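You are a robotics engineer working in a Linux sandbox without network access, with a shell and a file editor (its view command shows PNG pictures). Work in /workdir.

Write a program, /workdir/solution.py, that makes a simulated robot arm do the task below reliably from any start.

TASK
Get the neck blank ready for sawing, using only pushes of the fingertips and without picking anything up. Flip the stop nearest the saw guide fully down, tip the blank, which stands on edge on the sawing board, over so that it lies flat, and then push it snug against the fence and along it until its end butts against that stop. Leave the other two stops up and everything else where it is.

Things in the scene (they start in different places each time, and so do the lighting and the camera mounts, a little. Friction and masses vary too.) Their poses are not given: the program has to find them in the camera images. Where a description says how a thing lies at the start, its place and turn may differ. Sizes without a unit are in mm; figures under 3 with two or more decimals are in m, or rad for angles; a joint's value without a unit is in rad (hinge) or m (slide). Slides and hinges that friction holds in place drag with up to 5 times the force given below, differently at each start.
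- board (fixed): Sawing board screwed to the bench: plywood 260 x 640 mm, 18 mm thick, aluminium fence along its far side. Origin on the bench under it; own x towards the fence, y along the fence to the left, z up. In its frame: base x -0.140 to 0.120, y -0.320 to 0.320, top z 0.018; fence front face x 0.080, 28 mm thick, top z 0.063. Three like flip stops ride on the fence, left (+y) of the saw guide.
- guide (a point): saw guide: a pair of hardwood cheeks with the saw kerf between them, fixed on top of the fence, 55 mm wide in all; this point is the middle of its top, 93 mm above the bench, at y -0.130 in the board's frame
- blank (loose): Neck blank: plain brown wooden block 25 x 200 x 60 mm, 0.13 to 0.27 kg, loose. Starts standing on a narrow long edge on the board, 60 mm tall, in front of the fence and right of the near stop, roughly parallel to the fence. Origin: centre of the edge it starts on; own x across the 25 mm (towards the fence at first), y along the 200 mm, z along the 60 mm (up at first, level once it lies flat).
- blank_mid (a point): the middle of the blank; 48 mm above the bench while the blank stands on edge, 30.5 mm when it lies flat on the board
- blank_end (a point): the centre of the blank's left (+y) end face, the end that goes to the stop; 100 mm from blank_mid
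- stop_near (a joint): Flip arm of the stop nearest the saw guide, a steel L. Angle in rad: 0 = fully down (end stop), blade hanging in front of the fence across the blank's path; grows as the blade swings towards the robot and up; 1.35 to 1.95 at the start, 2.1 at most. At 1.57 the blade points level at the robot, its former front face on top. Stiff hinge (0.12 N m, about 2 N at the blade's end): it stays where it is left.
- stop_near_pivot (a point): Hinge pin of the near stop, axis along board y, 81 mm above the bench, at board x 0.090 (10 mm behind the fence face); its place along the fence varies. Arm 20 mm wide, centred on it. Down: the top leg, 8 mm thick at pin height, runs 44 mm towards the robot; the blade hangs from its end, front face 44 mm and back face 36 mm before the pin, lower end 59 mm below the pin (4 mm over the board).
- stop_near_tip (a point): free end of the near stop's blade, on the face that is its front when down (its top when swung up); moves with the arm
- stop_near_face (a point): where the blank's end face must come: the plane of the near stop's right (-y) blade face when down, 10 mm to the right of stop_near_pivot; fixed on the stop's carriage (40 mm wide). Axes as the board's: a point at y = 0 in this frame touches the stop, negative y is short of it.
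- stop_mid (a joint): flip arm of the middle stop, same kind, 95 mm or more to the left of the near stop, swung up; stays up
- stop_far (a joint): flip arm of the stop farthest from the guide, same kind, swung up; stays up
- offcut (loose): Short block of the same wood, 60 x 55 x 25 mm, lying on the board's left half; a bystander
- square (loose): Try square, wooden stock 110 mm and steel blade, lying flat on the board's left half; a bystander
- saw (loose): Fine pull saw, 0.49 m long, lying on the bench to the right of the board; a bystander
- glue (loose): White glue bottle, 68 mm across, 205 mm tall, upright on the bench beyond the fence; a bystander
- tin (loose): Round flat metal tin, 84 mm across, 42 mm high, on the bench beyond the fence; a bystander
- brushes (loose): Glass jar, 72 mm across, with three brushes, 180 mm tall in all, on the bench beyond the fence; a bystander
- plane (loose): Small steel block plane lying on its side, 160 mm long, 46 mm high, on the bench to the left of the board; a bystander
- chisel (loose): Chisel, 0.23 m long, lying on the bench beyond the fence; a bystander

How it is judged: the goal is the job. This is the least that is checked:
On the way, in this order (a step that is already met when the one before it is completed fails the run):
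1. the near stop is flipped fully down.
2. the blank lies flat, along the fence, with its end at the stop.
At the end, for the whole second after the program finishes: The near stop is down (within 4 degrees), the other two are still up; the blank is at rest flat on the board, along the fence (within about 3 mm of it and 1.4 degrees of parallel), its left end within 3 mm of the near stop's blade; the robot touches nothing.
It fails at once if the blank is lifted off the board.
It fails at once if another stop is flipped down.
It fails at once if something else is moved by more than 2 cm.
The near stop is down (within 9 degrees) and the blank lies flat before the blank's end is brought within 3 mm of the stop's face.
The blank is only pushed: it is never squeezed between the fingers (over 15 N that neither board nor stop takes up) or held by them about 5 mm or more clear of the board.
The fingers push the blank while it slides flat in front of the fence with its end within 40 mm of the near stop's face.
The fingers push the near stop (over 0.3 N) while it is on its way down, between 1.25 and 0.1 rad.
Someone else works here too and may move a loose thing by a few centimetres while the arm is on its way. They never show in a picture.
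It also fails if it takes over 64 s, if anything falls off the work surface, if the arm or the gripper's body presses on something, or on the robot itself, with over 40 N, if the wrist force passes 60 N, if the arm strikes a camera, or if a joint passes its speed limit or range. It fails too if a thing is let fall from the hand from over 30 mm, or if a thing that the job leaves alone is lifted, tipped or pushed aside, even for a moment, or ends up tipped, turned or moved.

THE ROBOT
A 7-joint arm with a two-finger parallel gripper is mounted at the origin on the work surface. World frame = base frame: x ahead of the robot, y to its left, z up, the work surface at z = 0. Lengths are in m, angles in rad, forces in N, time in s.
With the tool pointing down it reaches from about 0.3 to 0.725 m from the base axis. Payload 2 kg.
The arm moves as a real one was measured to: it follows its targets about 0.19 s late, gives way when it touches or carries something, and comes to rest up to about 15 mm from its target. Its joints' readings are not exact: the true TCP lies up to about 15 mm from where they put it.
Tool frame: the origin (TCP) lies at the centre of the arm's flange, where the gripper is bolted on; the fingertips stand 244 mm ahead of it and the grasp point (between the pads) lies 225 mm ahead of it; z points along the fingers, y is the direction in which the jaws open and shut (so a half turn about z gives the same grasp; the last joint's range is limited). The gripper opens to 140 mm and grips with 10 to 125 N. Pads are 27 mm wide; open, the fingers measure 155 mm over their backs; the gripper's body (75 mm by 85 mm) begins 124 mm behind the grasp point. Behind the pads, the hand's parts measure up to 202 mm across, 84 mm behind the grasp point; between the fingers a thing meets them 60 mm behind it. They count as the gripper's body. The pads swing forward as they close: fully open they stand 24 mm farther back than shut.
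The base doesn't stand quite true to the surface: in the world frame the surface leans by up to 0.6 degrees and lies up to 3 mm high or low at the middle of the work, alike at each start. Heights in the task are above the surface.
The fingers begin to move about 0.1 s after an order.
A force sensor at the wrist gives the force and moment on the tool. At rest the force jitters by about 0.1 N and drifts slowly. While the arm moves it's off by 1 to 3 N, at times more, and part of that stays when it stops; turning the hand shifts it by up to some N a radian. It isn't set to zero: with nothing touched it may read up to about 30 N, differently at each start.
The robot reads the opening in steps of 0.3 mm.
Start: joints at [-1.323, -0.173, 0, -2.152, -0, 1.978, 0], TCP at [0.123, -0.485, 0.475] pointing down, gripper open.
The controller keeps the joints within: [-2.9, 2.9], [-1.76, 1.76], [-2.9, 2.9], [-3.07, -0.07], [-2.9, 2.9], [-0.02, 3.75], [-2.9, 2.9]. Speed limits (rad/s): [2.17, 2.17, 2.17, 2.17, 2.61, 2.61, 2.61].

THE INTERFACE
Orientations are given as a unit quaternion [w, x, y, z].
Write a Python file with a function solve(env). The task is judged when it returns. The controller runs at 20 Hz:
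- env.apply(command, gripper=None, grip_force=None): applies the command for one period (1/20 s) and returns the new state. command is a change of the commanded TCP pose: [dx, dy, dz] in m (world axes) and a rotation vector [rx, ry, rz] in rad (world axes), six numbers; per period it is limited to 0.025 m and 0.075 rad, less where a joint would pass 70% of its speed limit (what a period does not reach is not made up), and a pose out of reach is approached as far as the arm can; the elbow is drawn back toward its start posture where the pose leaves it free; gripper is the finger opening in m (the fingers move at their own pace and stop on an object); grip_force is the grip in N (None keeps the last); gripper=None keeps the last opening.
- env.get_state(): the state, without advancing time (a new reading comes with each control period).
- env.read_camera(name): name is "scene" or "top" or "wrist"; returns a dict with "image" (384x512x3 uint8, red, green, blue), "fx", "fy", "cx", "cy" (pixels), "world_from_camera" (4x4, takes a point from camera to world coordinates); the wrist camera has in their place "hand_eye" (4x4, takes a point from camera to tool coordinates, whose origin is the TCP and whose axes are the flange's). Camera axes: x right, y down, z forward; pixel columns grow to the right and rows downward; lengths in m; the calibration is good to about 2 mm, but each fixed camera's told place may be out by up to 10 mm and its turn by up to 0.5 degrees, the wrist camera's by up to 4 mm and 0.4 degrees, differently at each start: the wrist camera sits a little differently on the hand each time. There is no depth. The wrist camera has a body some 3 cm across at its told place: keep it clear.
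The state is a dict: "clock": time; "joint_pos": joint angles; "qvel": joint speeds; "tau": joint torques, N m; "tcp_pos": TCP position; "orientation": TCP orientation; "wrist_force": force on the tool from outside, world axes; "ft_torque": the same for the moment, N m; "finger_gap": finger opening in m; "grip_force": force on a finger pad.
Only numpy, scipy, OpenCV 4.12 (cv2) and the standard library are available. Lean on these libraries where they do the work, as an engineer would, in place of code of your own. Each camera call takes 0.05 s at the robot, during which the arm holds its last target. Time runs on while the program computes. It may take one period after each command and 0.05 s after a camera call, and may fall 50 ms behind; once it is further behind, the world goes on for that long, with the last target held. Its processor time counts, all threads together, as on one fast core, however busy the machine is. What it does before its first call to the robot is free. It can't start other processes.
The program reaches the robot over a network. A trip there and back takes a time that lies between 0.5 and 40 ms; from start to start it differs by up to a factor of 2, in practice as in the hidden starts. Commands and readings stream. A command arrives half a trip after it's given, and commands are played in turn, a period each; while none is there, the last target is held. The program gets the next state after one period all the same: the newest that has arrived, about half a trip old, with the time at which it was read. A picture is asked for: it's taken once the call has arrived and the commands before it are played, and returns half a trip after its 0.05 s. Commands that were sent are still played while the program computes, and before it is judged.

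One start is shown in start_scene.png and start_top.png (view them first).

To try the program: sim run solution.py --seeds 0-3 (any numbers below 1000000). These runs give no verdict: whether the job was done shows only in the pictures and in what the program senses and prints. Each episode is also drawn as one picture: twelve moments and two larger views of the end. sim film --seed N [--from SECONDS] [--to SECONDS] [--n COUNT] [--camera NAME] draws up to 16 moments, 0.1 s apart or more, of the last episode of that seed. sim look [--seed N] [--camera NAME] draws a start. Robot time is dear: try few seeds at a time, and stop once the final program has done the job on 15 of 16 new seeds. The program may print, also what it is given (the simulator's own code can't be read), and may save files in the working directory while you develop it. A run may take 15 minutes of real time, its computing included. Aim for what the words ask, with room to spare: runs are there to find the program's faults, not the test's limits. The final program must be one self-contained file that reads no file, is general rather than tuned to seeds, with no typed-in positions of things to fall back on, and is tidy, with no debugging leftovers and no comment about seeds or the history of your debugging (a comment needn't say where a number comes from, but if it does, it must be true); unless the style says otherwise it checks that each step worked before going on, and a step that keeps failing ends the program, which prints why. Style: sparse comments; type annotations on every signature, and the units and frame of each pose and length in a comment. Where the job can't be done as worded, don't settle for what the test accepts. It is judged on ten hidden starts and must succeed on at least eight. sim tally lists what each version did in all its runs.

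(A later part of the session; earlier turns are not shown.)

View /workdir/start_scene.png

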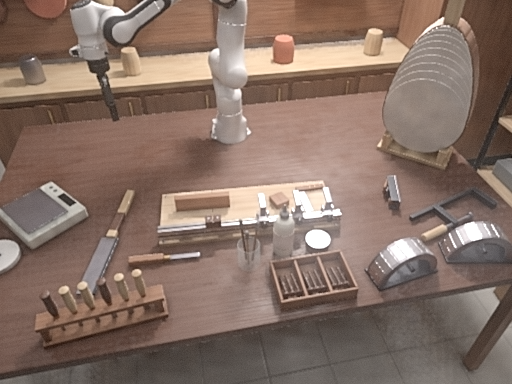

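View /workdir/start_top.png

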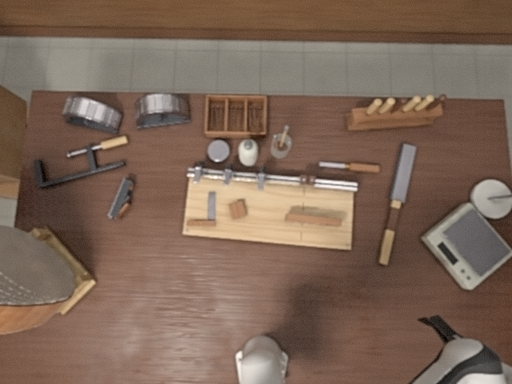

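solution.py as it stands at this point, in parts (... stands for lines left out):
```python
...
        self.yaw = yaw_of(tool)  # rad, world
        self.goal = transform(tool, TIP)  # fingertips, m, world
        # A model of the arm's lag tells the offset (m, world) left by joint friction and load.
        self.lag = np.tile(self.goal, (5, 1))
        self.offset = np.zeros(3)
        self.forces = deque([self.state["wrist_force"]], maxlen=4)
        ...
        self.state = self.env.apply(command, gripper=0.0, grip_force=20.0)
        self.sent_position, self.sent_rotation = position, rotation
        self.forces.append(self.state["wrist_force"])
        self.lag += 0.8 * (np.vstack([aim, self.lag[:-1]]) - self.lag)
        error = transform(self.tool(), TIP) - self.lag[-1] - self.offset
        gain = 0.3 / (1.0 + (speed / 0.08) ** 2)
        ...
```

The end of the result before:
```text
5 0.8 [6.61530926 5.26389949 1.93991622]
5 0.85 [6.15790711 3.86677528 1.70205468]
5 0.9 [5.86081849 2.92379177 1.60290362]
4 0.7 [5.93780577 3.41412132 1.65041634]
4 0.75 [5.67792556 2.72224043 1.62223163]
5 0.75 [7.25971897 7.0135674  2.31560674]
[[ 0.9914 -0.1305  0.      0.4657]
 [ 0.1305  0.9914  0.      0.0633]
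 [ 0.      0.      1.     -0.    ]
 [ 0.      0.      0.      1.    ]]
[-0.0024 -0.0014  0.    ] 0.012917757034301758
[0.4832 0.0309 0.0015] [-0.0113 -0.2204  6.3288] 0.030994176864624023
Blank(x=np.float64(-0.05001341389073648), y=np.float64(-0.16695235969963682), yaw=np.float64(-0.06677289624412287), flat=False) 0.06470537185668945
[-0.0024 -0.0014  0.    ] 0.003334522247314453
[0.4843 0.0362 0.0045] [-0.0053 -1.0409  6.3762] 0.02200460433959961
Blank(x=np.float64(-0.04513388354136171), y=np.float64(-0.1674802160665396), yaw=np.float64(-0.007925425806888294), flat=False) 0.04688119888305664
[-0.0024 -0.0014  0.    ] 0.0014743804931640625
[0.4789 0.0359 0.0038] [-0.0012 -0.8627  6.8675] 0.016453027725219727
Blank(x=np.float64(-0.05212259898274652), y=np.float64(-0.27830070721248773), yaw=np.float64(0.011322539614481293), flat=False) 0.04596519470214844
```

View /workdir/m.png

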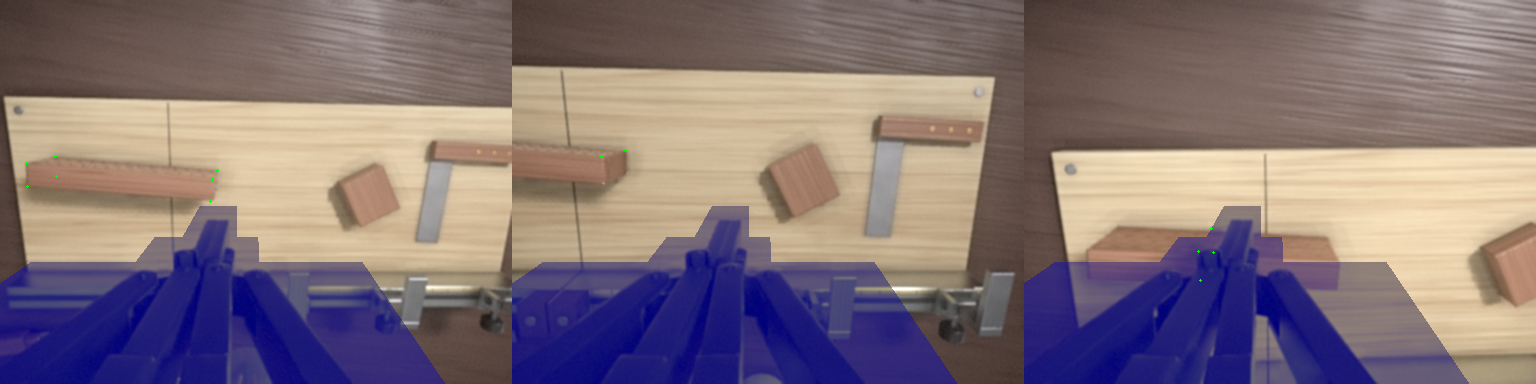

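```bash
cd /workdir; sed -i 's/self.lag += 0.8 /self.lag += 0.75 /; s/np.tile(self.goal, (5, 1))/np.tile(self.goal, (4, 1))/' solution.py; cat solution.py dbg_tail.py > dbg.py; sim run dbg.py --seeds 1
```

```text
seed 1: ran (58.33 s, 0.14 s of it while the program computed)
  peaks (forces smoothed over 0.04 s; joint_speed as a share of its limit): {'wrist_N': 18.24, 'joint_speed': 0.34}
  printed:
    3.2 mount [-2.5 -1.5  0. ]
    3.2 board [483.9  29.7   5.1] [-0.03, -0.3, 6.24]
    4.6 board [484.8  30.7   1.5] [-0.34, -0.42, 6.0]
    6.2 stop 28.5
    9.4   contact [  89.2 -130.2   94.7] [-1.2  0.8  4.6]
    28.9 blank -50.5 -169.4 yaw -3.97 flat 0 gaps [125.  111.1] 88.1
    37.0 blank -7.0 -172.3 yaw -3.98 flat 1 gaps [64.  50.1] 91.0
    43.1   contact [   5.1 -171.7   27.4] [-8.5 -0.1  2.9]
    46.4 blank 52.7 -173.4 yaw 0.23 flat 1 gaps [-3.1 -2.3] 91.9
    53.9   contact [  47.7 -185.9   28.5] [-1.2 -8.1 -0.1]
    57.0 blank 51.8 -87.6 yaw 0.22 flat 1 gaps [-2.2 -1.5] 6.1
    Stopped: no time is left for push_to_stop.
seed 1 drawn, picture: /workdir/pics/film_3_1.png
1 run
```

View /workdir/pics/film_3_1.png

```bash
cd /workdir; cat > lg.py <<'E'
import sys,pickle,glob,numpy as np,cv2
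from solution import *
np.set_printoptions(precision=1,suppress=True,linewidth=160,floatmode='fixed')
D=pickle.load(open(sorted(glob.glob('d/run_*'))[int(sys.argv[1])],'rb'))
t0,t1,n=float(sys.argv[2]),float(sys.argv[3]),int(sys.argv[4])
for t,g,o,B,z,s in D['log'][::n]:
    if t0<=t<=t1:
        Bi=np.linalg.inv(B);T=pose(s['tcp_pos'],Rotation.from_quat(s['orientation'],scalar_first=True))
        print('%.2f'%t,transform(Bi,g)*1e3,transform(Bi@T,TIP)*1e3,o*1e3,(s['wrist_force']-z)@B[:3,:3],'%.1f'%(s['finger_gap']*1e3))
t=[c['image'][...,::-1] for n,c,s in D['im'] if n=='wrist']
t+=[0*t[0]]*(-len(t)%3)
cv2.imwrite('m.png',np.vstack([np.hstack(t[i:i+3]) for i in range(0,len(t),3)]))
E
python3 lg.py 0 6 58 4
```

View /workdir/m.png

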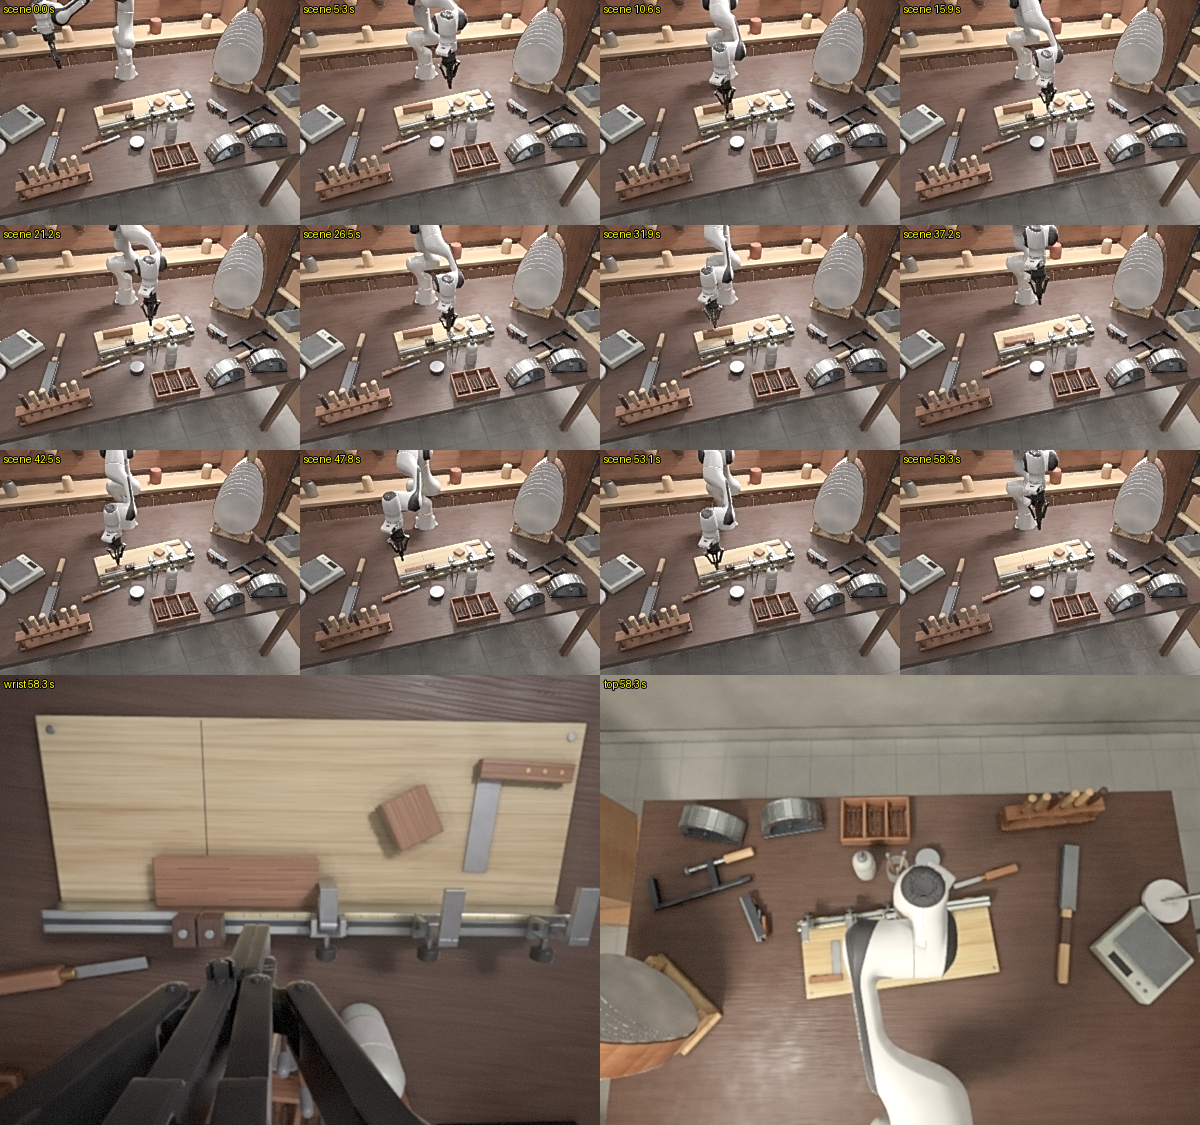

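```text
6.17 [100.0  20.0 260.0] [106.2  20.0 261.6] [ 2.1  2.4 -1.7] [-0.3 -0.2 -0.6] 0.0
6.43 [ 98.7   3.2 249.2] [104.5  18.4 259.5] [ 4.0  2.4 -1.5] [0.8 1.3 0.6] 0.0
6.63 [ 95.2 -39.5 221.5] [ 99.4   2.7 249.4] [ 4.3  2.3 -1.6] [0.7 0.6 1.0] 0.0
6.83 [ 91.2 -89.8 189.0] [ 94.8 -39.9 224.3] [ 4.3  2.1 -1.6] [-0.2  1.3 -3.0] 0.0
7.03 [  88.0 -130.0  151.0] [ 87.1 -94.8 192.0] [ 4.2  1.6 -1.5] [ 0.5 -0.3 -0.1] 0.0
7.23 [  88.0 -130.0  112.5] [  83.0 -134.2  154.1] [ 3.7  0.4 -1.6] [-0.3 -3.4 -1.3] 0.0
7.43 [  88.0 -130.0  109.0] [  81.9 -133.4  114.7] [ 0.8 -3.5 -1.9] [ 0.2 -0.2 -1.6] 0.0
7.63 [  88.0 -130.0  109.0] [  83.4 -127.5  106.9] [-2.0 -2.3 -3.8] [ 0.1  0.3 -0.3] 0.0
7.83 [  88.0 -130.0  109.0] [  86.8 -127.6  109.8] [-3.2 -1.0 -3.6] [-0.1  0.1  0.6] 0.0
8.03 [  88.0 -130.0  107.6] [  88.1 -128.0  110.9] [-3.1 -0.0 -2.5] [ 0.1 -0.2 -0.3] 0.0
8.23 [  88.0 -130.0  104.8] [  88.1 -128.0  110.9] [-3.2  1.0 -1.3] [ 0.3  0.2 -0.4] 0.0
8.43 [  88.0 -130.0  102.0] [  87.8 -128.2  109.0] [-3.5  2.0  1.0] [ 0.1  0.4 -0.2] 0.0
8.63 [  88.0 -130.0   99.2] [  88.5 -129.2  104.3] [-3.4  2.6  2.4] [-0.3  0.7 -0.2] 0.0
8.83 [  88.0 -130.0   96.4] [  89.1 -129.9   99.6] [-2.9  2.7  2.5] [ 0.0  0.1 -0.2] 0.0
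9.03 [  88.0 -130.0   93.6] [  89.4 -130.2   96.8] [-2.1  2.7  2.5] [ 0.1 -0.1 -0.7] 0.0
9.23 [  88.0 -130.0   90.8] [  89.3 -130.2   94.8] [-1.5  2.7  2.7] [-1.1  0.7  3.4] -0.0
9.43 [  88.0 -130.0   88.0] [  89.2 -130.2   94.7] [-0.8  2.6  4.3] [-1.2  0.8  4.6] -0.0
9.63 [  89.2 -130.2  104.0] [  89.4 -130.3   93.3] [-0.3  2.6  4.3] [ 0.5  0.4 -0.2] -0.0
9.83 [  89.2 -130.2  116.0] [  90.2 -130.5   95.3] [-0.1  2.5  2.2] [-0.0  0.0 -0.5] -0.0
10.03 [  89.2 -130.2  123.0] [  94.9 -131.8  106.9] [ 1.8  2.2 -2.1] [ 0.5 -0.2 -0.7] -0.0
10.23 [  89.2 -130.2  123.0] [  94.9 -131.8  120.2] [ 5.5  1.6 -4.6] [ 0.1 -0.1  0.8] -0.0
10.43 [  89.2 -130.2  123.0] [  94.1 -131.6  124.9] [ 8.0  1.2 -3.4] [0.1 0.2 0.3] -0.0
10.63 [  90.4 -130.6  134.9] [  92.7 -131.2  123.6] [10.0  0.9 -2.8] [ 0.2  0.2 -1.3] -0.0
10.83 [  93.0 -123.9  171.0] [  89.5 -130.3  131.5] [10.3  0.9 -2.9] [-1.2  1.9 -1.8] -0.0
11.03 [ 85.0 -64.4 171.0] [  89.2 -122.3  162.9] [10.0  0.9 -3.2] [-1.7 -3.2  1.8] 0.0
11.23 [ 77.0  -4.9 171.0] [ 89.6 -67.7 175.0] [10.0  0.8 -3.1] [0.5 1.2 1.2] -0.0
11.43 [ 72.5  28.5 165.1] [ 79.5   0.9 171.9] [10.4  1.8 -2.8] [-1.2  0.4 -2.2] -0.0
11.63 [ 72.5  28.5 161.0] [ 67.3  34.0 167.3] [ 8.4  7.7 -2.9] [-1.4  2.2 -0.6] -0.0
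11.83 [ 72.5  28.5 161.0] [ 64.1  26.2 163.2] [ 3.4  7.1 -1.5] [-0.2 -0.5  0.2] 0.0
12.03 [ 72.5  28.5 161.0] [ 65.4  22.1 163.5] [ 0.1  2.9 -0.2] [ 0.5 -0.2 -0.3] 0.0
12.23 [ 72.5  28.5 161.0] [ 66.5  24.1 162.9] [-2.9 -0.1  1.0] [-0.2  0.7 -0.1] 0.0
12.43 [ 72.5  28.5 161.0] [ 67.8  27.4 160.9] [-5.4 -1.3  1.1] [-0.2 -0.3 -0.1] -0.0
12.63 [ 70.1  28.5 157.2] [ 70.3  28.8 160.4] [-6.9 -1.2  0.7] [0.2 0.4 0.7] 0.0
12.83 [ 64.8  28.5 148.7] [ 71.5  28.3 158.2] [-7.0 -1.2  0.6] [0.4 0.1 0.1] 0.0
13.03 [ 58.2  28.5 141.4] [ 70.6  28.2 151.1] [-4.8 -1.2  1.6] [0.3 0.0 0.8] 0.0
13.23 [ 50.5  28.5 135.0] [ 64.7  28.5 139.6] [-2.2 -0.9  1.3] [ 1.5  0.2 -0.1] 0.0
13.43 [ 42.3  28.5 129.2] [ 56.6  28.4 129.8] [ 0.4 -0.6 -1.3] [ 0.1  0.1 -0.5] 0.0
13.63 [ 34.4  28.5 123.2] [ 46.5  27.9 126.3] [ 2.3 -0.6 -3.4] [ 0.4 -0.3 -0.7] 0.0
13.83 [ 27.5  28.5 116.0] [ 38.7  27.8 124.9] [ 3.3 -0.9 -3.6] [ 2.2 -0.1  1.0] -0.0
14.03 [ 22.0  28.5 107.7] [ 37.2  27.9 124.0] [ 6.8 -0.8 -0.9] [2.8 0.1 3.8] -0.0
14.23 [17.8 28.5 98.6] [ 30.4  28.0 116.9] [11.0 -0.6  3.3] [ 1.6 -0.0  6.5] -0.0
14.43 [15.3 28.5 88.9] [ 20.7  28.0 103.2] [12.9 -0.6  5.9] [1.2 0.8 3.9] -0.0
14.63 [14.4 28.5 79.0] [10.8 28.1 90.1] [11.7 -0.9  6.1] [0.5 0.6 3.6] -0.0
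14.83 [15.0 28.5 69.0] [ 6.6 28.3 82.0] [ 8.1 -1.4  6.5] [0.0 0.2 3.8] -0.0
15.03 [17.3 28.5 59.3] [ 6.9 28.3 72.9] [ 4.6 -1.9  8.2] [-1.0 -1.1  3.8] -0.0
15.23 [21.0 28.5 50.0] [ 9.0 28.4 60.0] [ 0.9 -2.3  8.7] [-1.5  0.2  2.8] -0.0
15.43 [26.3 28.5 41.5] [11.1 28.8 48.1] [-3.2 -2.7  7.5] [-2.2 -0.7  3.7] -0.0
15.63 [28.3 28.5 39.1] [16.0 28.8 40.2] [-8.3 -3.1  6.2] [-3.6 -0.5  1.5] -0.0
15.83 [30.3 28.5 36.6] [20.2 28.7 34.7] [-12.5  -3.4   4.2] [-4.1 -0.4  0.7] -0.0
16.03 [32.4 28.5 34.1] [23.8 28.7 30.9] [-15.9  -3.6   1.2] [-5.9 -0.6 -0.1] -0.0
16.23 [35.5 28.5 34.0] [26.9 28.7 28.0] [-18.7  -3.8  -2.1] [-6.5 -0.1 -1.7] -0.0
16.43 [38.7 28.5 34.0] [28.9 28.7 26.4] [-21.6  -4.0  -5.9] [-7.7 -0.4 -2.4] -0.0
16.63 [41.9 28.5 34.0] [28.5 28.6 26.6] [-25.0  -4.5  -9.8] [-10.4  -0.3  -4.6] -0.0
16.83 [45.1 28.5 34.0] [27.9 28.5 26.9] [-25.0  -5.1 -13.5] [-11.9  -0.5  -6.1] -0.0
17.03 [48.3 28.5 34.0] [27.5 28.4 27.2] [-25.0  -6.1 -17.0] [-12.7  -1.2  -6.5] -0.0
17.23 [40.9 28.5 36.5] [27.2 28.4 28.8] [-25.0  -7.1 -19.7] [-12.6  -1.2  -7.3] -0.0
17.43 [29.5 28.5 40.2] [27.1 28.4 29.1] [-25.0  -7.9 -22.1] [-11.6  -1.4  -7.1] 0.0
17.63 [18.1 28.4 43.9] [27.6 29.7 35.4] [-25.0  -8.0 -25.0] [-8.7 -0.7 -5.5] 0.0
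17.83 [ 7.4 28.4 47.4] [28.5 31.5 48.2] [-23.4  -6.6 -24.3] [-4.3  0.8 -2.9] 0.0
18.03 [ 7.4 28.4 47.4] [29.1 31.3 61.7] [-13.4  -3.7 -17.5] [ 0.2  0.9 -0.0] 0.0
18.23 [ 7.4 28.4 47.4] [25.5 29.6 63.7] [-2.7 -1.8 -7.7] [0.3 0.0 1.0] 0.0
18.43 [ 7.4 28.4 47.4] [14.3 28.7 52.5] [ 2.1 -1.1 -3.7] [ 0.1 -0.0 -0.4] 0.0
18.63 [ 7.4 28.4 47.4] [ 7.7 28.5 46.6] [ 2.2 -1.0 -4.3] [ 0.3  0.2 -0.8] 0.0
18.83 [ 7.4 28.4 59.4] [ 7.9 28.4 48.3] [ 2.0 -1.1 -4.5] [ 0.2  0.3 -0.3] 0.0
19.03 [ 7.4 28.4 99.5] [12.1 28.2 58.4] [ 2.4 -1.0 -4.2] [-0.2  0.2 -1.2] 0.0
19.23 [  7.6  28.4 117.0] [12.1 27.9 92.2] [ 3.8 -1.0 -5.3] [ 1.8 -1.2  0.2] 0.0
19.43 [  9.7  28.2 144.9] [ 11.8  27.8 121.3] [ 5.5 -1.1 -5.4] [ 0.2 -0.0  0.1] 0.0
19.63 [ 41.5  28.2 171.0] [  9.0  27.7 146.0] [ 5.7 -1.1 -4.9] [-1.5 -0.5 -1.0] 0.0
19.83 [ 72.5  28.5 164.1] [ 35.3  28.0 179.8] [ 5.8 -1.1 -4.4] [ 1.0 -0.5  1.9] 0.0
20.03 [ 72.5  28.5 161.0] [ 62.4  28.2 176.7] [ 1.9 -1.6  3.7] [0.2 0.2 0.4] 0.0
20.23 [ 72.5  28.5 161.0] [ 64.5  28.3 156.2] [-2.2 -2.2  2.3] [ 0.6  1.2 -1.2] 0.0
20.43 [ 72.5  28.5 161.0] [ 70.8  28.7 155.5] [-4.5 -2.4 -2.0] [ 1.1  0.7 -1.6] 0.0
20.63 [ 72.5  28.5 161.0] [ 77.2  28.9 161.5] [-2.2 -1.9 -1.9] [ 0.3 -0.6  0.2] 0.0
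20.83 [ 72.5  28.5 161.0] [ 77.6  28.7 161.9] [ 0.5 -1.5 -1.4] [ 0.0 -0.7  0.1] 0.0
21.03 [ 68.8  28.5 155.1] [ 77.5  28.6 161.7] [ 2.8 -1.1 -1.0] [0.2 0.3 0.2] 0.0
21.23 [ 63.5  28.5 146.6] [ 71.2  28.5 155.8] [ 4.4 -0.9 -0.7] [-0.6  0.6 -0.8] 0.0
21.43 [ 56.3  28.5 139.8] [ 62.6  28.5 145.4] [ 3.8 -1.0 -1.3] [ 0.6  0.6 -0.2] 0.0
21.63 [ 48.6  28.5 133.4] [ 56.3  28.4 137.6] [ 3.4 -1.1 -2.7] [ 0.7  0.2 -0.5] 0.0
21.83 [ 40.2  28.5 127.9] [ 49.2  28.4 132.9] [ 3.4 -1.1 -3.4] [0.6 0.8 0.4] 0.0
22.03 [ 32.5  28.5 121.6] [ 41.1  28.4 128.4] [ 3.4 -1.2 -3.4] [ 0.4  0.9 -0.9] 0.0
22.23 [ 26.0  28.5 114.0] [ 33.1  28.4 122.3] [ 3.5 -1.2 -3.3] [ 1.0  0.6 -0.2] 0.0
22.43 [ 20.8  28.5 105.5] [ 26.3  28.3 114.5] [ 3.3 -1.3 -3.2] [ 0.5  0.4 -0.2] 0.0
22.63 [17.2 28.5 96.2] [ 20.9  28.4 105.8] [ 3.1 -1.4 -3.4] [-0.3  0.2  0.1] 0.0
22.83 [15.0 28.5 86.4] [16.6 28.4 97.5] [ 2.8 -1.5 -3.4] [0.5 0.9 0.1] 0.0
23.03 [14.5 28.5 76.5] [13.2 28.4 90.1] [ 2.1 -1.6 -2.5] [ 0.2  1.1 -0.5] 0.0
23.23 [15.5 28.5 66.6] [11.7 28.4 82.1] [ 0.8 -1.8 -0.4] [0.6 0.5 0.1] 0.0
23.43 [18.2 28.5 56.9] [13.2 28.6 70.8] [-0.3 -1.9  1.5] [ 0.3  1.4 -0.3] 0.0
23.63 [22.3 28.5 47.8] [15.8 28.6 58.4] [-1.1 -1.9  2.2] [-0.5  0.4 -0.7] 0.0
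23.83 [26.8 28.5 40.9] [17.8 28.6 47.4] [-2.5 -2.1  1.7] [ 0.4  0.1 -0.5] 0.0
24.03 [28.8 28.5 38.5] [21.7 28.7 40.9] [-5.4 -2.3  1.2] [ 0.7  0.9 -0.7] 0.0
24.23 [30.8 28.5 36.0] [27.2 28.7 39.2] [-6.5 -2.3  1.4] [0.0 0.9 0.6] 0.0
24.43 [33.1 28.5 34.0] [27.5 28.6 36.9] [-7.6 -2.4  1.7] [-2.9  0.7  1.9] 0.0
24.63 [36.3 28.5 34.0] [28.4 28.6 35.2] [-10.0  -2.5   2.3] [-3.8  0.9  1.4] 0.0
24.83 [39.5 28.5 34.0] [30.0 28.6 33.2] [-12.6  -2.7   2.1] [-8.9  0.9  5.6] 0.0
25.03 [42.7 28.5 34.0] [29.9 28.6 33.3] [-17.0  -3.2   1.7] [-9.8  0.6  4.2] 0.0
25.23 [45.9 28.5 34.0] [29.4 28.4 33.5] [-23.2  -3.8   1.4] [-13.1   0.6   5.8] 0.0
25.43 [48.5 28.5 34.0] [28.8 28.3 33.7] [-25.0  -4.8   1.2] [-16.3   0.3   7.1] 0.0
25.63 [37.6 28.4 35.1] [28.3 28.3 33.1] [-25.0  -5.7   1.0] [-14.9  -0.2   6.2] 0.0
25.83 [25.6 28.4 36.2] [28.0 28.3 33.0] [-25.0  -6.5   0.3] [-12.9  -0.6   7.0] 0.0
26.03 [13.7 28.3 37.4] [27.8 28.3 33.0] [-25.0  -6.6  -0.9] [-6.7 -0.7  2.6] 0.0
26.23 [10.8 28.3 37.7] [28.3 28.5 32.8] [-19.9  -6.0  -3.0] [-2.2 -0.6 -1.3] 0.0
26.43 [10.8 28.3 37.7] [28.8 29.2 34.1] [-10.2  -4.7  -5.4] [ 0.2  0.2 -1.3] -0.0
26.63 [10.8 28.3 37.7] [25.2 30.2 38.6] [-1.7 -2.7 -5.4] [ 0.4  0.7 -0.1] 0.0
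26.83 [10.8 28.3 37.7] [16.9 29.7 39.8] [ 2.3 -1.5 -4.1] [-0.5  1.0  0.1] 0.0
27.03 [10.8 28.3 37.7] [11.5 28.9 38.8] [ 2.8 -1.0 -3.4] [-0.0  1.3 -0.2] 0.0
27.23 [10.8 28.3 49.7] [10.2 28.6 38.3] [ 2.5 -1.0 -3.2] [ 0.4  0.5 -0.6] 0.0
27.43 [10.8 28.3 91.6] [14.3 28.5 47.2] [ 2.5 -0.9 -3.2] [ 0.1  1.0 -2.1] 0.0
27.63 [ 10.8  28.3 115.0] [15.1 28.3 82.7] [ 3.4 -0.8 -4.2] [ 0.9  0.2 -1.3] -0.0
27.83 [ 12.8  22.9 134.2] [ 15.9  27.9 117.3] [ 5.7 -0.6 -4.9] [0.3 1.0 1.3] -0.0
28.03 [ 17.8   9.1 183.0] [ 12.3  23.9 136.4] [ 6.0 -0.6 -4.1] [ 0.3  1.8 -1.8] 0.0
28.23 [ 23.8  -7.2 240.4] [ 15.8  12.9 179.8] [ 5.9 -0.5 -4.0] [ 0.8  0.5 -0.8] 0.0
28.43 [ 28.8 -20.6 288.0] [ 22.0  -3.3 241.6] [ 5.8 -0.3 -3.8] [ 0.4 -0.7 -0.8] 0.0
28.63 [ 30.0 -24.0 300.0] [ 26.8 -17.0 291.0] [ 5.0  0.6 -0.7] [-0.3 -1.0  1.2] 0.0
28.83 [ 30.0 -24.0 300.0] [ 29.3 -21.2 302.8] [4.6 2.0 2.2] [0.2 0.7 0.2] 0.0
29.09 [ 20.7 -34.8 286.0] [ 28.8 -22.2 296.7] [4.1 2.8 1.4] [ 0.5  0.5 -1.6] -0.0
29.29 [ -3.0 -62.4 250.2] [ 20.2 -33.2 284.2] [4.0 3.0 1.1] [-0.6  0.3 -0.6] -0.0
29.49 [-30.8 -94.8 208.1] [  2.7 -64.4 248.1] [4.1 2.9 0.9] [-0.2  0.3 -1.8] 0.0
29.69 [ -58.7 -127.2  166.0] [ -26.0 -100.9  203.3] [4.4 2.4 0.4] [ 0.8  0.2 -3.0] 0.0
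29.89 [ -83.7 -156.4  128.1] [ -56.7 -133.3  161.0] [ 4.6  1.7 -0.3] [ 1.7  0.2 -1.5] 0.0
30.09 [ -92.4 -166.5  115.0] [ -84.7 -158.8  125.3] [ 4.3 -0.3 -2.4] [-0.4 -0.0 -3.4] 0.0
30.29 [ -92.4 -166.5  115.0] [ -96.3 -165.0  113.2] [ 1.2 -1.2 -5.0] [-0.7 -0.3 -2.1] 0.0
30.49 [ -92.4 -166.5  115.0] [ -93.7 -162.7  115.7] [ 0.2  0.5 -4.8] [ 0.8  0.6 -2.0] 0.0
30.69 [ -92.4 -166.5  113.0] [ -93.4 -163.7  116.5] [-0.4  2.4 -3.9] [-0.5  0.0  0.1] 0.0
30.89 [ -92.4 -166.5   99.0] [ -92.8 -166.9  116.5] [-0.8  2.5 -3.2] [-0.6 -0.5  1.4] 0.0
31.09 [ -92.4 -166.5   85.0] [ -92.0 -168.6  106.8] [-0.5  1.8 -0.4] [ 0.2 -0.1  0.1] 0.0
31.29 [ -92.4 -166.5   71.0] [ -93.0 -168.4   89.0] [-0.5  1.0  1.4] [-0.2  0.2  0.4] -0.0
31.49 [ -92.4 -166.5   61.0] [ -93.7 -168.4   72.3] [-0.9  0.2  1.6] [-0.7 -0.2 -0.1] 0.0
31.69 [ -92.4 -166.5   61.0] [ -94.2 -167.8   61.7] [-1.7 -0.9  1.6] [-1.1 -0.6 -1.0] 0.0
31.89 [ -89.0 -166.7   61.6] [ -93.6 -166.8   60.5] [-2.4 -1.2  1.1] [0.0 0.4 0.4] 0.0
32.09 [ -82.1 -167.2   62.7] [ -91.6 -165.6   61.2] [-3.1 -1.0  1.0] [-0.3  0.5 -0.0] 0.0
32.29 [ -75.6 -167.7   65.2] [ -84.5 -166.0   63.8] [-4.5 -0.3  1.3] [0.1 0.0 0.9] 0.0
32.49 [ -69.3 -168.1   68.1] [ -75.6 -167.8   65.8] [-4.4 -0.2  2.0] [-0.8  0.8  0.9] 0.0
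32.69 [ -62.9 -168.5   71.0] [ -67.8 -169.2   67.2] [-3.6 -0.6  1.8] [-0.3  0.1  0.6] 0.0
32.89 [ -56.3 -169.0   73.0] [ -59.9 -170.3   69.6] [-2.0 -1.2  1.2] [0.4 0.7 1.2] 0.0
33.09 [ -49.4 -169.5   73.0] [ -53.3 -170.8   71.8] [ 0.1 -2.0  0.6] [-0.6 -0.5  0.5] 0.0
33.29 [ -42.4 -170.0   73.0] [ -48.3 -170.4   72.6] [ 1.2 -2.5  0.4] [0.4 0.0 1.1] 0.0
33.49 [ -40.5 -170.1   73.0] [ -42.8 -170.3   72.9] [ 1.5 -2.7  0.3] [-0.2  0.6  0.8] 0.0
33.69 [ -41.5 -170.2   74.8] [ -40.5 -170.5   72.3] [ 1.4 -2.8  0.1] [0.1 0.5 0.7] 0.0
33.89 [ -45.7 -170.5   82.5] [ -41.4 -170.8   72.7] [ 1.4 -3.1 -0.4] [-0.1  0.0  0.4] 0.0
34.09 [ -45.7 -170.5   82.5] [ -42.4 -172.0   76.0] [ 2.8 -3.7 -3.8] [-0.0 -0.2  0.5] 0.0
34.29 [ -45.7 -170.5   82.5] [ -43.2 -171.5   79.7] [ 4.3 -4.2 -5.6] [-0.1 -0.2  0.7] 0.0
34.49 [ -45.7 -170.5   82.5] [ -43.6 -171.1   82.6] [ 5.5 -4.4 -5.7] [-0.1  0.2  0.9] 0.0
34.69 [ -45.7 -170.5  102.5] [ -44.5 -170.9   83.9] [ 6.1 -4.6 -5.4] [ 0.0 -0.2  0.3] 0.0
34.89 [ -45.1 -169.3  116.5] [ -47.1 -169.8   98.0] [ 5.6 -4.4 -5.9] [ 0.4 -1.4 -0.8] 0.0
35.09 [ -36.5 -152.7  137.4] [ -44.6 -168.7  118.6] [ 5.4 -4.3 -6.5] [ 0.5 -0.9  1.1] 0.0
35.29 [ -19.4 -119.6  179.2] [ -38.3 -153.8  139.0] [ 5.4 -4.3 -6.1] [-0.0 -1.1 -1.5] 0.0
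35.49 [ -1.1 -84.2 224.0] [ -20.9 -121.0  179.0] [ 5.4 -4.3 -5.9] [ 0.8 -1.3  2.2] 0.0
35.69 [ 17.2 -48.7 268.8] [ -2.0 -82.7 227.3] [ 5.4 -4.1 -5.5] [ 1.1 -0.5  3.2] 0.0
35.89 [ 29.0 -26.0 297.5] [ 13.2 -48.0 273.2] [ 5.2 -3.5 -4.5] [-0.6  1.0  2.1] 0.0
36.09 [ 30.0 -24.0 300.0] [ 23.7 -26.6 303.1] [ 2.7 -2.1  0.8] [-0.4  1.8  1.5] 0.0
36.29 [ 30.0 -24.0 300.0] [ 27.7 -25.2 300.7] [ 1.9 -2.7  2.5] [0.6 1.1 0.8] 0.0
36.49 [ 30.0 -24.0 300.0] [ 28.1 -26.2 294.1] [ 0.6 -4.0 -0.7] [ 0.3 -0.1  0.3] 0.0
36.69 [ 30.0 -24.0 300.0] [ 31.5 -25.0 297.0] [ 1.0 -4.8 -3.0] [ 0.0 -0.6  1.5] 0.0
36.89 [ 30.0 -24.0 300.0] [ 32.8 -23.5 300.1] [ 2.6 -4.4 -2.9] [-0.4  0.1  0.8] 0.0
37.15 [ 22.5 -35.4 285.4] [ 32.4 -24.3 300.1] [ 3.4 -4.1 -2.9] [0.7 0.5 0.3] 0.0
37.35 [  3.5 -64.5 248.1] [ 23.8 -34.0 288.3] [ 3.7 -4.1 -2.7] [0.7 2.2 0.8] 0.0
37.55 [-18.9 -98.8 204.2] [  9.6 -60.6 250.2] [ 3.8 -4.0 -2.6] [ 1.5  1.4 -0.0] 0.0
37.75 [ -41.3 -133.0  160.3] [-13.1 -96.5 202.5] [ 4.2 -3.9 -2.8] [ 1.7  0.5 -2.2] 0.0
37.95 [ -59.7 -161.3  124.0] [ -38.5 -131.4  158.5] [ 4.4 -4.0 -3.4] [-1.8  0.5  0.1] 0.0
38.15 [ -64.4 -168.3  115.0] [ -62.1 -155.9  126.7] [ 3.4 -3.7 -4.4] [-1.1  0.1 -1.0] 0.0
38.35 [ -64.4 -168.3  115.0] [ -68.7 -161.3  119.0] [-0.3 -0.6 -2.9] [ 0.9 -0.3  0.6] 0.0
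38.55 [ -64.4 -168.3  115.0] [ -66.5 -162.4  119.2] [-1.7  2.5 -0.5] [ 0.8  0.4 -0.3] 0.0
38.75 [ -64.4 -168.3  115.0] [ -66.1 -164.8  117.1] [-2.8  4.7  1.0] [0.6 0.1 0.5] 0.0
38.95 [ -64.4 -168.3  115.0] [ -66.4 -167.5  114.7] [-3.9  5.2  1.0] [ 0.1  0.2 -0.1] 0.0
39.15 [ -64.4 -168.3  106.0] [ -65.5 -168.4  114.3] [-4.7  5.1  0.6] [-0.0  0.2  0.7] 0.0
39.35 [ -64.4 -168.3   92.0] [ -62.6 -169.7  109.0] [-4.4  4.9  0.8] [-0.5  0.8  0.3] 0.0
39.55 [ -64.4 -168.3   78.0] [ -60.7 -171.2   95.2] [-2.9  4.0  2.1] [0.3 0.1 1.0] 0.0
39.75 [ -64.4 -168.3   64.0] [ -62.0 -171.0   78.5] [-1.6  3.0  2.1] [0.3 0.8 0.7] 0.0
39.95 [ -64.4 -168.3   50.0] [ -63.5 -170.2   64.2] [-1.1  2.2  1.5] [ 0.2 -0.8 -0.1] 0.0
40.15 [ -64.4 -168.3   36.0] [ -64.2 -169.8   51.3] [-0.9  1.6  1.4] [-0.4  1.1 -0.1] 0.0
40.35 [ -64.4 -168.3   28.0] [ -64.5 -169.6   37.8] [-0.9  1.0  1.7] [-0.0 -0.4  0.8] 0.0
40.55 [ -64.4 -168.3   28.0] [ -65.4 -169.0   28.3] [-1.3  0.5  2.0] [-0.1 -0.2 -0.5] 0.0
40.75 [ -59.9 -168.5   28.0] [ -65.3 -168.5   27.2] [-1.8  0.4  1.4] [-0.1  0.1  0.6] 0.0
40.95 [ -49.9 -169.0   28.0] [ -62.8 -167.7   28.0] [-2.4  0.4  1.2] [-0.5 -0.4  1.1] 0.0
41.15 [ -39.9 -169.5   28.0] [ -53.1 -168.6   30.0] [-3.9  0.7  1.9] [-0.8  0.4  0.5] 0.0
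41.35 [ -29.9 -169.9   28.0] [ -42.6 -170.5   29.2] [-4.7  0.3  2.6] [-1.1  0.7  2.5] -0.0
41.55 [ -19.9 -170.4   28.0] [ -31.1 -172.1   28.1] [-5.0 -0.6  2.8] [-1.9 -0.4  2.3] -0.0
41.75 [  -9.9 -170.9   28.0] [ -19.4 -172.9   27.4] [-4.5 -1.7  2.6] [-1.5  0.0  1.9] -0.0
41.95 [  -0.3 -171.3   28.0] [  -8.9 -173.1   27.1] [-3.4 -2.7  2.2] [-1.5  0.1  1.6] -0.0
42.15 [   2.9 -171.5   28.0] [  -0.7 -173.0   27.1] [-2.7 -3.6  1.7] [-1.3  0.1  2.0] -0.0
42.35 [   6.1 -171.6   28.0] [   2.6 -172.6   27.1] [-2.4 -4.3  1.3] [-1.6  0.2  1.6] 0.0
42.55 [   9.3 -171.8   28.0] [   4.8 -171.8   27.1] [-2.9 -4.6  0.8] [-1.8  0.8  1.5] 0.0
42.75 [  12.5 -171.9   28.0] [   5.1 -171.7   27.1] [-4.4 -4.6  0.3] [-3.8 -0.1  1.6] 0.0
42.95 [  15.7 -172.1   28.0] [   5.1 -171.7   27.2] [-7.6 -4.9 -0.1] [-5.6  0.1  1.7] 0.0
43.15 [  18.9 -172.2   28.0] [   5.1 -171.7   27.4] [-12.5  -5.2  -0.4] [-8.5 -0.1  2.9] 0.0
43.35 [  -5.9 -171.7   27.4] [   4.6 -171.6   27.1] [-10.9  -5.2  -0.7] [-2.7 -0.6  0.8] 0.0
43.55 [  -6.9 -171.7   27.4] [   4.6 -171.6   27.1] [-6.9 -4.7 -0.8] [-2.5 -0.3  0.7] 0.0
43.75 [  -6.9 -171.7   27.4] [   4.4 -171.5   26.7] [-1.2 -4.0 -1.1] [-0.7 -0.1  0.8] 0.0
43.95 [  -6.9 -171.7   27.4] [   2.9 -170.9   25.1] [ 4.5 -3.2 -2.1] [ 0.3 -0.4  0.7] 0.0
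44.15 [  -6.9 -171.7   27.4] [  -1.4 -169.5   25.4] [ 7.7 -1.7 -3.4] [-0.1  0.4  0.5] 0.0
44.35 [  -6.9 -171.7   27.4] [  -4.8 -170.0   27.4] [ 8.9 -0.5 -3.6] [-0.3  0.3  0.3] 0.0
44.55 [  -6.9 -171.7   39.4] [  -6.5 -171.1   28.5] [ 9.1 -0.1 -3.1] [-0.1  0.1  0.1] 0.0
44.75 [  -6.9 -171.7   81.9] [  -2.7 -172.9   37.5] [ 9.2 -0.1 -3.0] [ 0.5 -0.1 -1.6] 0.0
44.95 [  -6.9 -171.7  114.3] [  -2.9 -173.0   73.4] [ 9.9 -0.2 -3.6] [ 0.3 -0.7 -1.3] 0.0
45.15 [  -5.0 -164.3  124.3] [  -2.1 -173.5  114.0] [12.4 -0.9 -4.3] [-0.2  0.4  2.9] 0.0
45.35 [   1.7 -137.2  158.2] [  -5.2 -168.0  128.2] [12.8 -1.1 -3.2] [-0.5 -1.0  0.0] 0.0
45.55 [  11.0 -100.2  204.6] [  -0.9 -142.0  153.9] [12.7 -1.4 -3.1] [ 0.4 -2.0 -0.8] 0.0
45.75 [ 20.2 -63.2 250.9] [  10.4 -101.8  202.5] [12.6 -1.5 -3.2] [-0.2 -2.0  1.1] 0.0
45.95 [ 28.0 -32.2 289.7] [ 18.6 -63.3 252.7] [12.6 -1.3 -2.8] [ 0.8 -0.4  1.0] 0.0
46.15 [ 30.0 -24.0 300.0] [ 25.6 -34.2 291.0] [11.9 -0.6 -0.7] [0.6 2.1 1.3] 0.0
46.35 [ 30.0 -24.0 300.0] [ 28.7 -26.6 301.4] [11.4 -1.4  1.0] [-0.4  0.3  0.9] 0.0
46.62 [ 30.8 -40.5 288.7] [ 28.3 -28.2 297.5] [10.9 -2.8  0.5] [-0.5 -0.8 -1.0] 0.0
46.82 [ 32.9 -82.6 260.0] [ 26.3 -40.4 289.9] [10.7 -3.1  0.3] [ 0.2  0.0 -1.1] 0.0
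47.02 [  35.3 -132.1  226.2] [ 29.0 -77.6 264.4] [10.4 -3.1  0.4] [-1.1  0.6 -0.1] 0.0
47.22 [  37.7 -181.6  192.4] [  31.0 -128.9  227.7] [10.1 -3.1  0.4] [-1.9 -0.3  0.7] 0.0
47.42 [  40.1 -231.1  158.6] [  31.8 -178.6  192.5] [ 9.8 -3.2  0.3] [ 1.4 -2.1 -0.1] 0.0
47.62 [  42.3 -276.8  127.4] [  29.5 -226.4  157.9] [ 9.2 -3.3  0.0] [-0.0 -1.3 -0.7] 0.0
47.82 [  43.2 -294.9  115.0] [  28.3 -270.8  128.7] [ 6.1 -3.3 -0.5] [ 0.1 -2.7 -1.5] 0.0
48.02 [  43.2 -294.9  115.0] [  32.7 -291.6  114.2] [-2.2 -2.9 -1.5] [ 0.2 -1.6 -0.8] 0.0
48.22 [  43.2 -294.9  115.0] [  45.2 -294.2  115.7] [-2.2 -2.7 -1.8] [ 1.8 -0.9 -1.4] 0.0
48.42 [  43.2 -294.9  115.0] [  48.6 -293.9  117.3] [ 1.0 -1.7 -0.4] [ 0.0 -0.8 -0.9] 0.0
48.62 [  43.2 -294.9  115.0] [  47.7 -295.3  117.2] [ 3.4 -1.4  0.7] [-0.4 -1.2 -1.3] 0.0
48.82 [  43.2 -294.9  115.0] [  46.8 -296.4  116.9] [ 5.5 -2.0  1.8] [-0.2 -0.8 -1.0] 0.0
49.02 [  43.2 -294.9  102.5] [  44.9 -295.1  114.7] [ 6.7 -2.3  2.2] [ 0.7 -0.6  0.5] 0.0
49.22 [  43.2 -294.9   88.5] [  41.6 -292.8  104.8] [ 6.2 -1.6  2.4] [ 0.6 -0.1  0.1] 0.0
49.42 [  43.2 -294.9   74.5] [  41.2 -293.0   89.5] [ 5.3 -0.9  2.7] [ 0.4 -0.2 -0.4] 0.0
49.62 [  43.2 -294.9   60.5] [  41.8 -293.8   74.4] [ 4.6 -0.4  2.2] [-1.0  0.0 -0.1] 0.0
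49.82 [  43.2 -294.9   46.5] [  42.6 -294.4   60.9] [ 4.2 -0.2  1.8] [0.2 0.2 0.8] 0.0
50.02 [  43.2 -294.9   32.5] [  43.1 -294.7   47.6] [ 4.1 -0.1  1.7] [0.3 0.3 0.4] 0.0
50.22 [  43.2 -294.9   28.0] [  43.1 -294.7   34.1] [ 4.1 -0.0  1.8] [ 0.4 -0.3 -1.1] 0.0
50.42 [  43.2 -294.9   28.0] [  42.7 -294.4   27.5] [3.8 0.2 1.7] [ 0.3 -0.2  0.3] 0.0
50.62 [  43.6 -285.4   28.0] [  43.3 -293.7   27.4] [3.7 0.5 1.4] [ 0.2 -0.7  1.0] 0.0
50.82 [  44.0 -275.4   28.0] [  46.4 -287.4   26.6] [4.5 0.3 1.0] [0.4 0.0 0.4] 0.0
51.02 [  44.4 -265.4   28.0] [  47.9 -278.5   23.9] [ 6.5 -0.4 -0.4] [-0.2 -0.1  0.9] 0.0
51.22 [  44.8 -255.4   28.0] [  47.5 -268.3   24.2] [ 8.1 -1.2 -2.5] [ 0.5 -0.1 -1.0] -0.0
51.42 [  45.2 -245.5   28.0] [  46.8 -257.6   26.5] [ 9.3 -1.9 -3.5] [ 0.8 -0.5  0.4] -0.0
51.62 [  45.6 -235.5   28.0] [  46.2 -246.2   28.0] [ 9.9 -1.9 -3.5] [-0.4 -0.5  0.3] -0.0
51.82 [  46.0 -225.5   28.0] [  45.9 -235.5   28.1] [10.0 -1.5 -3.5] [ 0.3 -0.9  0.1] -0.0
52.02 [  46.4 -215.5   28.0] [  46.0 -225.6   28.0] [10.1 -1.2 -3.5] [-0.8 -1.6  0.4] -0.0
52.22 [  46.8 -205.5   28.0] [  46.3 -215.6   27.9] [10.0 -0.9 -3.5] [-0.4 -0.9 -0.2] -0.0
52.42 [  47.1 -195.8   28.0] [  46.7 -205.5   27.8] [10.0 -0.6 -3.6] [-0.1 -0.2  0.1] -0.0
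52.62 [  47.3 -192.6   28.0] [  47.1 -196.4   27.9] [ 9.9 -0.2 -3.7] [-0.1 -1.2  0.1] -0.0
52.82 [  47.4 -189.4   28.0] [  46.9 -192.9   28.4] [ 9.8  0.0 -3.5] [-0.0 -0.5 -0.2] -0.0
53.02 [  47.5 -186.2   28.0] [  46.8 -190.9   28.4] [ 9.5 -0.6 -3.3] [-0.3 -0.5  0.3] -0.0
53.22 [  47.7 -183.0   28.0] [  47.3 -187.5   28.3] [ 9.4 -1.3 -3.2] [ 0.0 -0.7  0.2] -0.0
53.42 [  47.8 -179.8   28.0] [  47.5 -186.6   28.4] [ 9.5 -2.3 -3.0] [-0.7 -2.7  0.3] -0.0
53.62 [  47.9 -176.6   28.0] [  47.6 -186.4   28.4] [ 9.7 -5.3 -2.8] [-0.7 -4.7 -0.0] -0.0
53.82 [  48.0 -173.4   28.0] [  47.7 -186.0   28.5] [10.0 -9.6 -2.5] [-1.0 -7.0 -0.2] -0.0
54.02 [  47.7 -193.9   28.5] [  47.4 -186.9   28.6] [ 9.9 -6.8 -2.3] [-0.5 -0.1  0.4] -0.0
54.22 [  47.7 -197.9   28.5] [  47.1 -187.6   28.6] [ 9.6 -8.6 -2.2] [-0.1  0.6  0.1] -0.0
54.42 [  47.7 -197.9   28.5] [  46.8 -188.4   28.6] [ 8.7 -2.7 -2.1] [ 0.3 -0.2  0.8] -0.0
54.62 [  47.7 -197.9   28.5] [  45.3 -192.2   28.6] [ 7.3  0.7 -2.1] [-0.2 -0.4 -0.1] -0.0
54.82 [  47.7 -197.9   28.5] [  45.1 -195.6   29.3] [ 5.6  1.9 -1.9] [ 0.1 -0.1 -0.0] -0.0
55.02 [  47.7 -197.9   34.5] [  46.4 -196.8   30.5] [ 4.8  2.3 -0.9] [0.3 0.5 0.2] -0.0
55.22 [  47.7 -197.9   70.5] [  50.5 -198.5   34.3] [ 4.8  2.5 -0.5] [-0.1  0.1 -0.7] -0.0
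55.42 [  47.7 -197.9  110.2] [  54.0 -200.4   61.2] [ 5.4  2.3 -1.0] [ 0.3 -1.4  1.6] -0.0
55.62 [  47.3 -193.8  119.4] [  56.3 -201.9  105.6] [ 9.8  0.9 -3.3] [ 0.3 -0.1  2.9] -0.0
55.82 [  44.8 -169.2  145.5] [  52.8 -198.9  125.0] [11.2  0.3 -2.2] [ 0.5 -1.7  0.0] -0.0
56.02 [  40.7 -128.9  188.4] [  50.0 -176.4  143.8] [11.6 -0.1 -1.9] [-0.1 -1.0 -0.2] 0.0
56.22 [ 36.5 -87.9 232.0] [  46.7 -132.0  184.2] [12.0 -0.3 -2.0] [ 1.5 -3.3  0.8] -0.0
56.42 [ 32.4 -47.6 274.9] [ 39.1 -86.9 231.9] [12.3 -0.1 -1.9] [ 0.3 -1.1  1.0] -0.0
56.62 [ 30.1 -24.7 299.2] [ 32.4 -48.3 275.2] [12.3  0.5 -1.2] [-0.9 -0.5  0.7] -0.0
56.82 [ 30.0 -24.0 300.0] [ 30.1 -27.7 299.2] [11.9  1.3  1.0] [-0.1  1.0  1.7] -0.0
```

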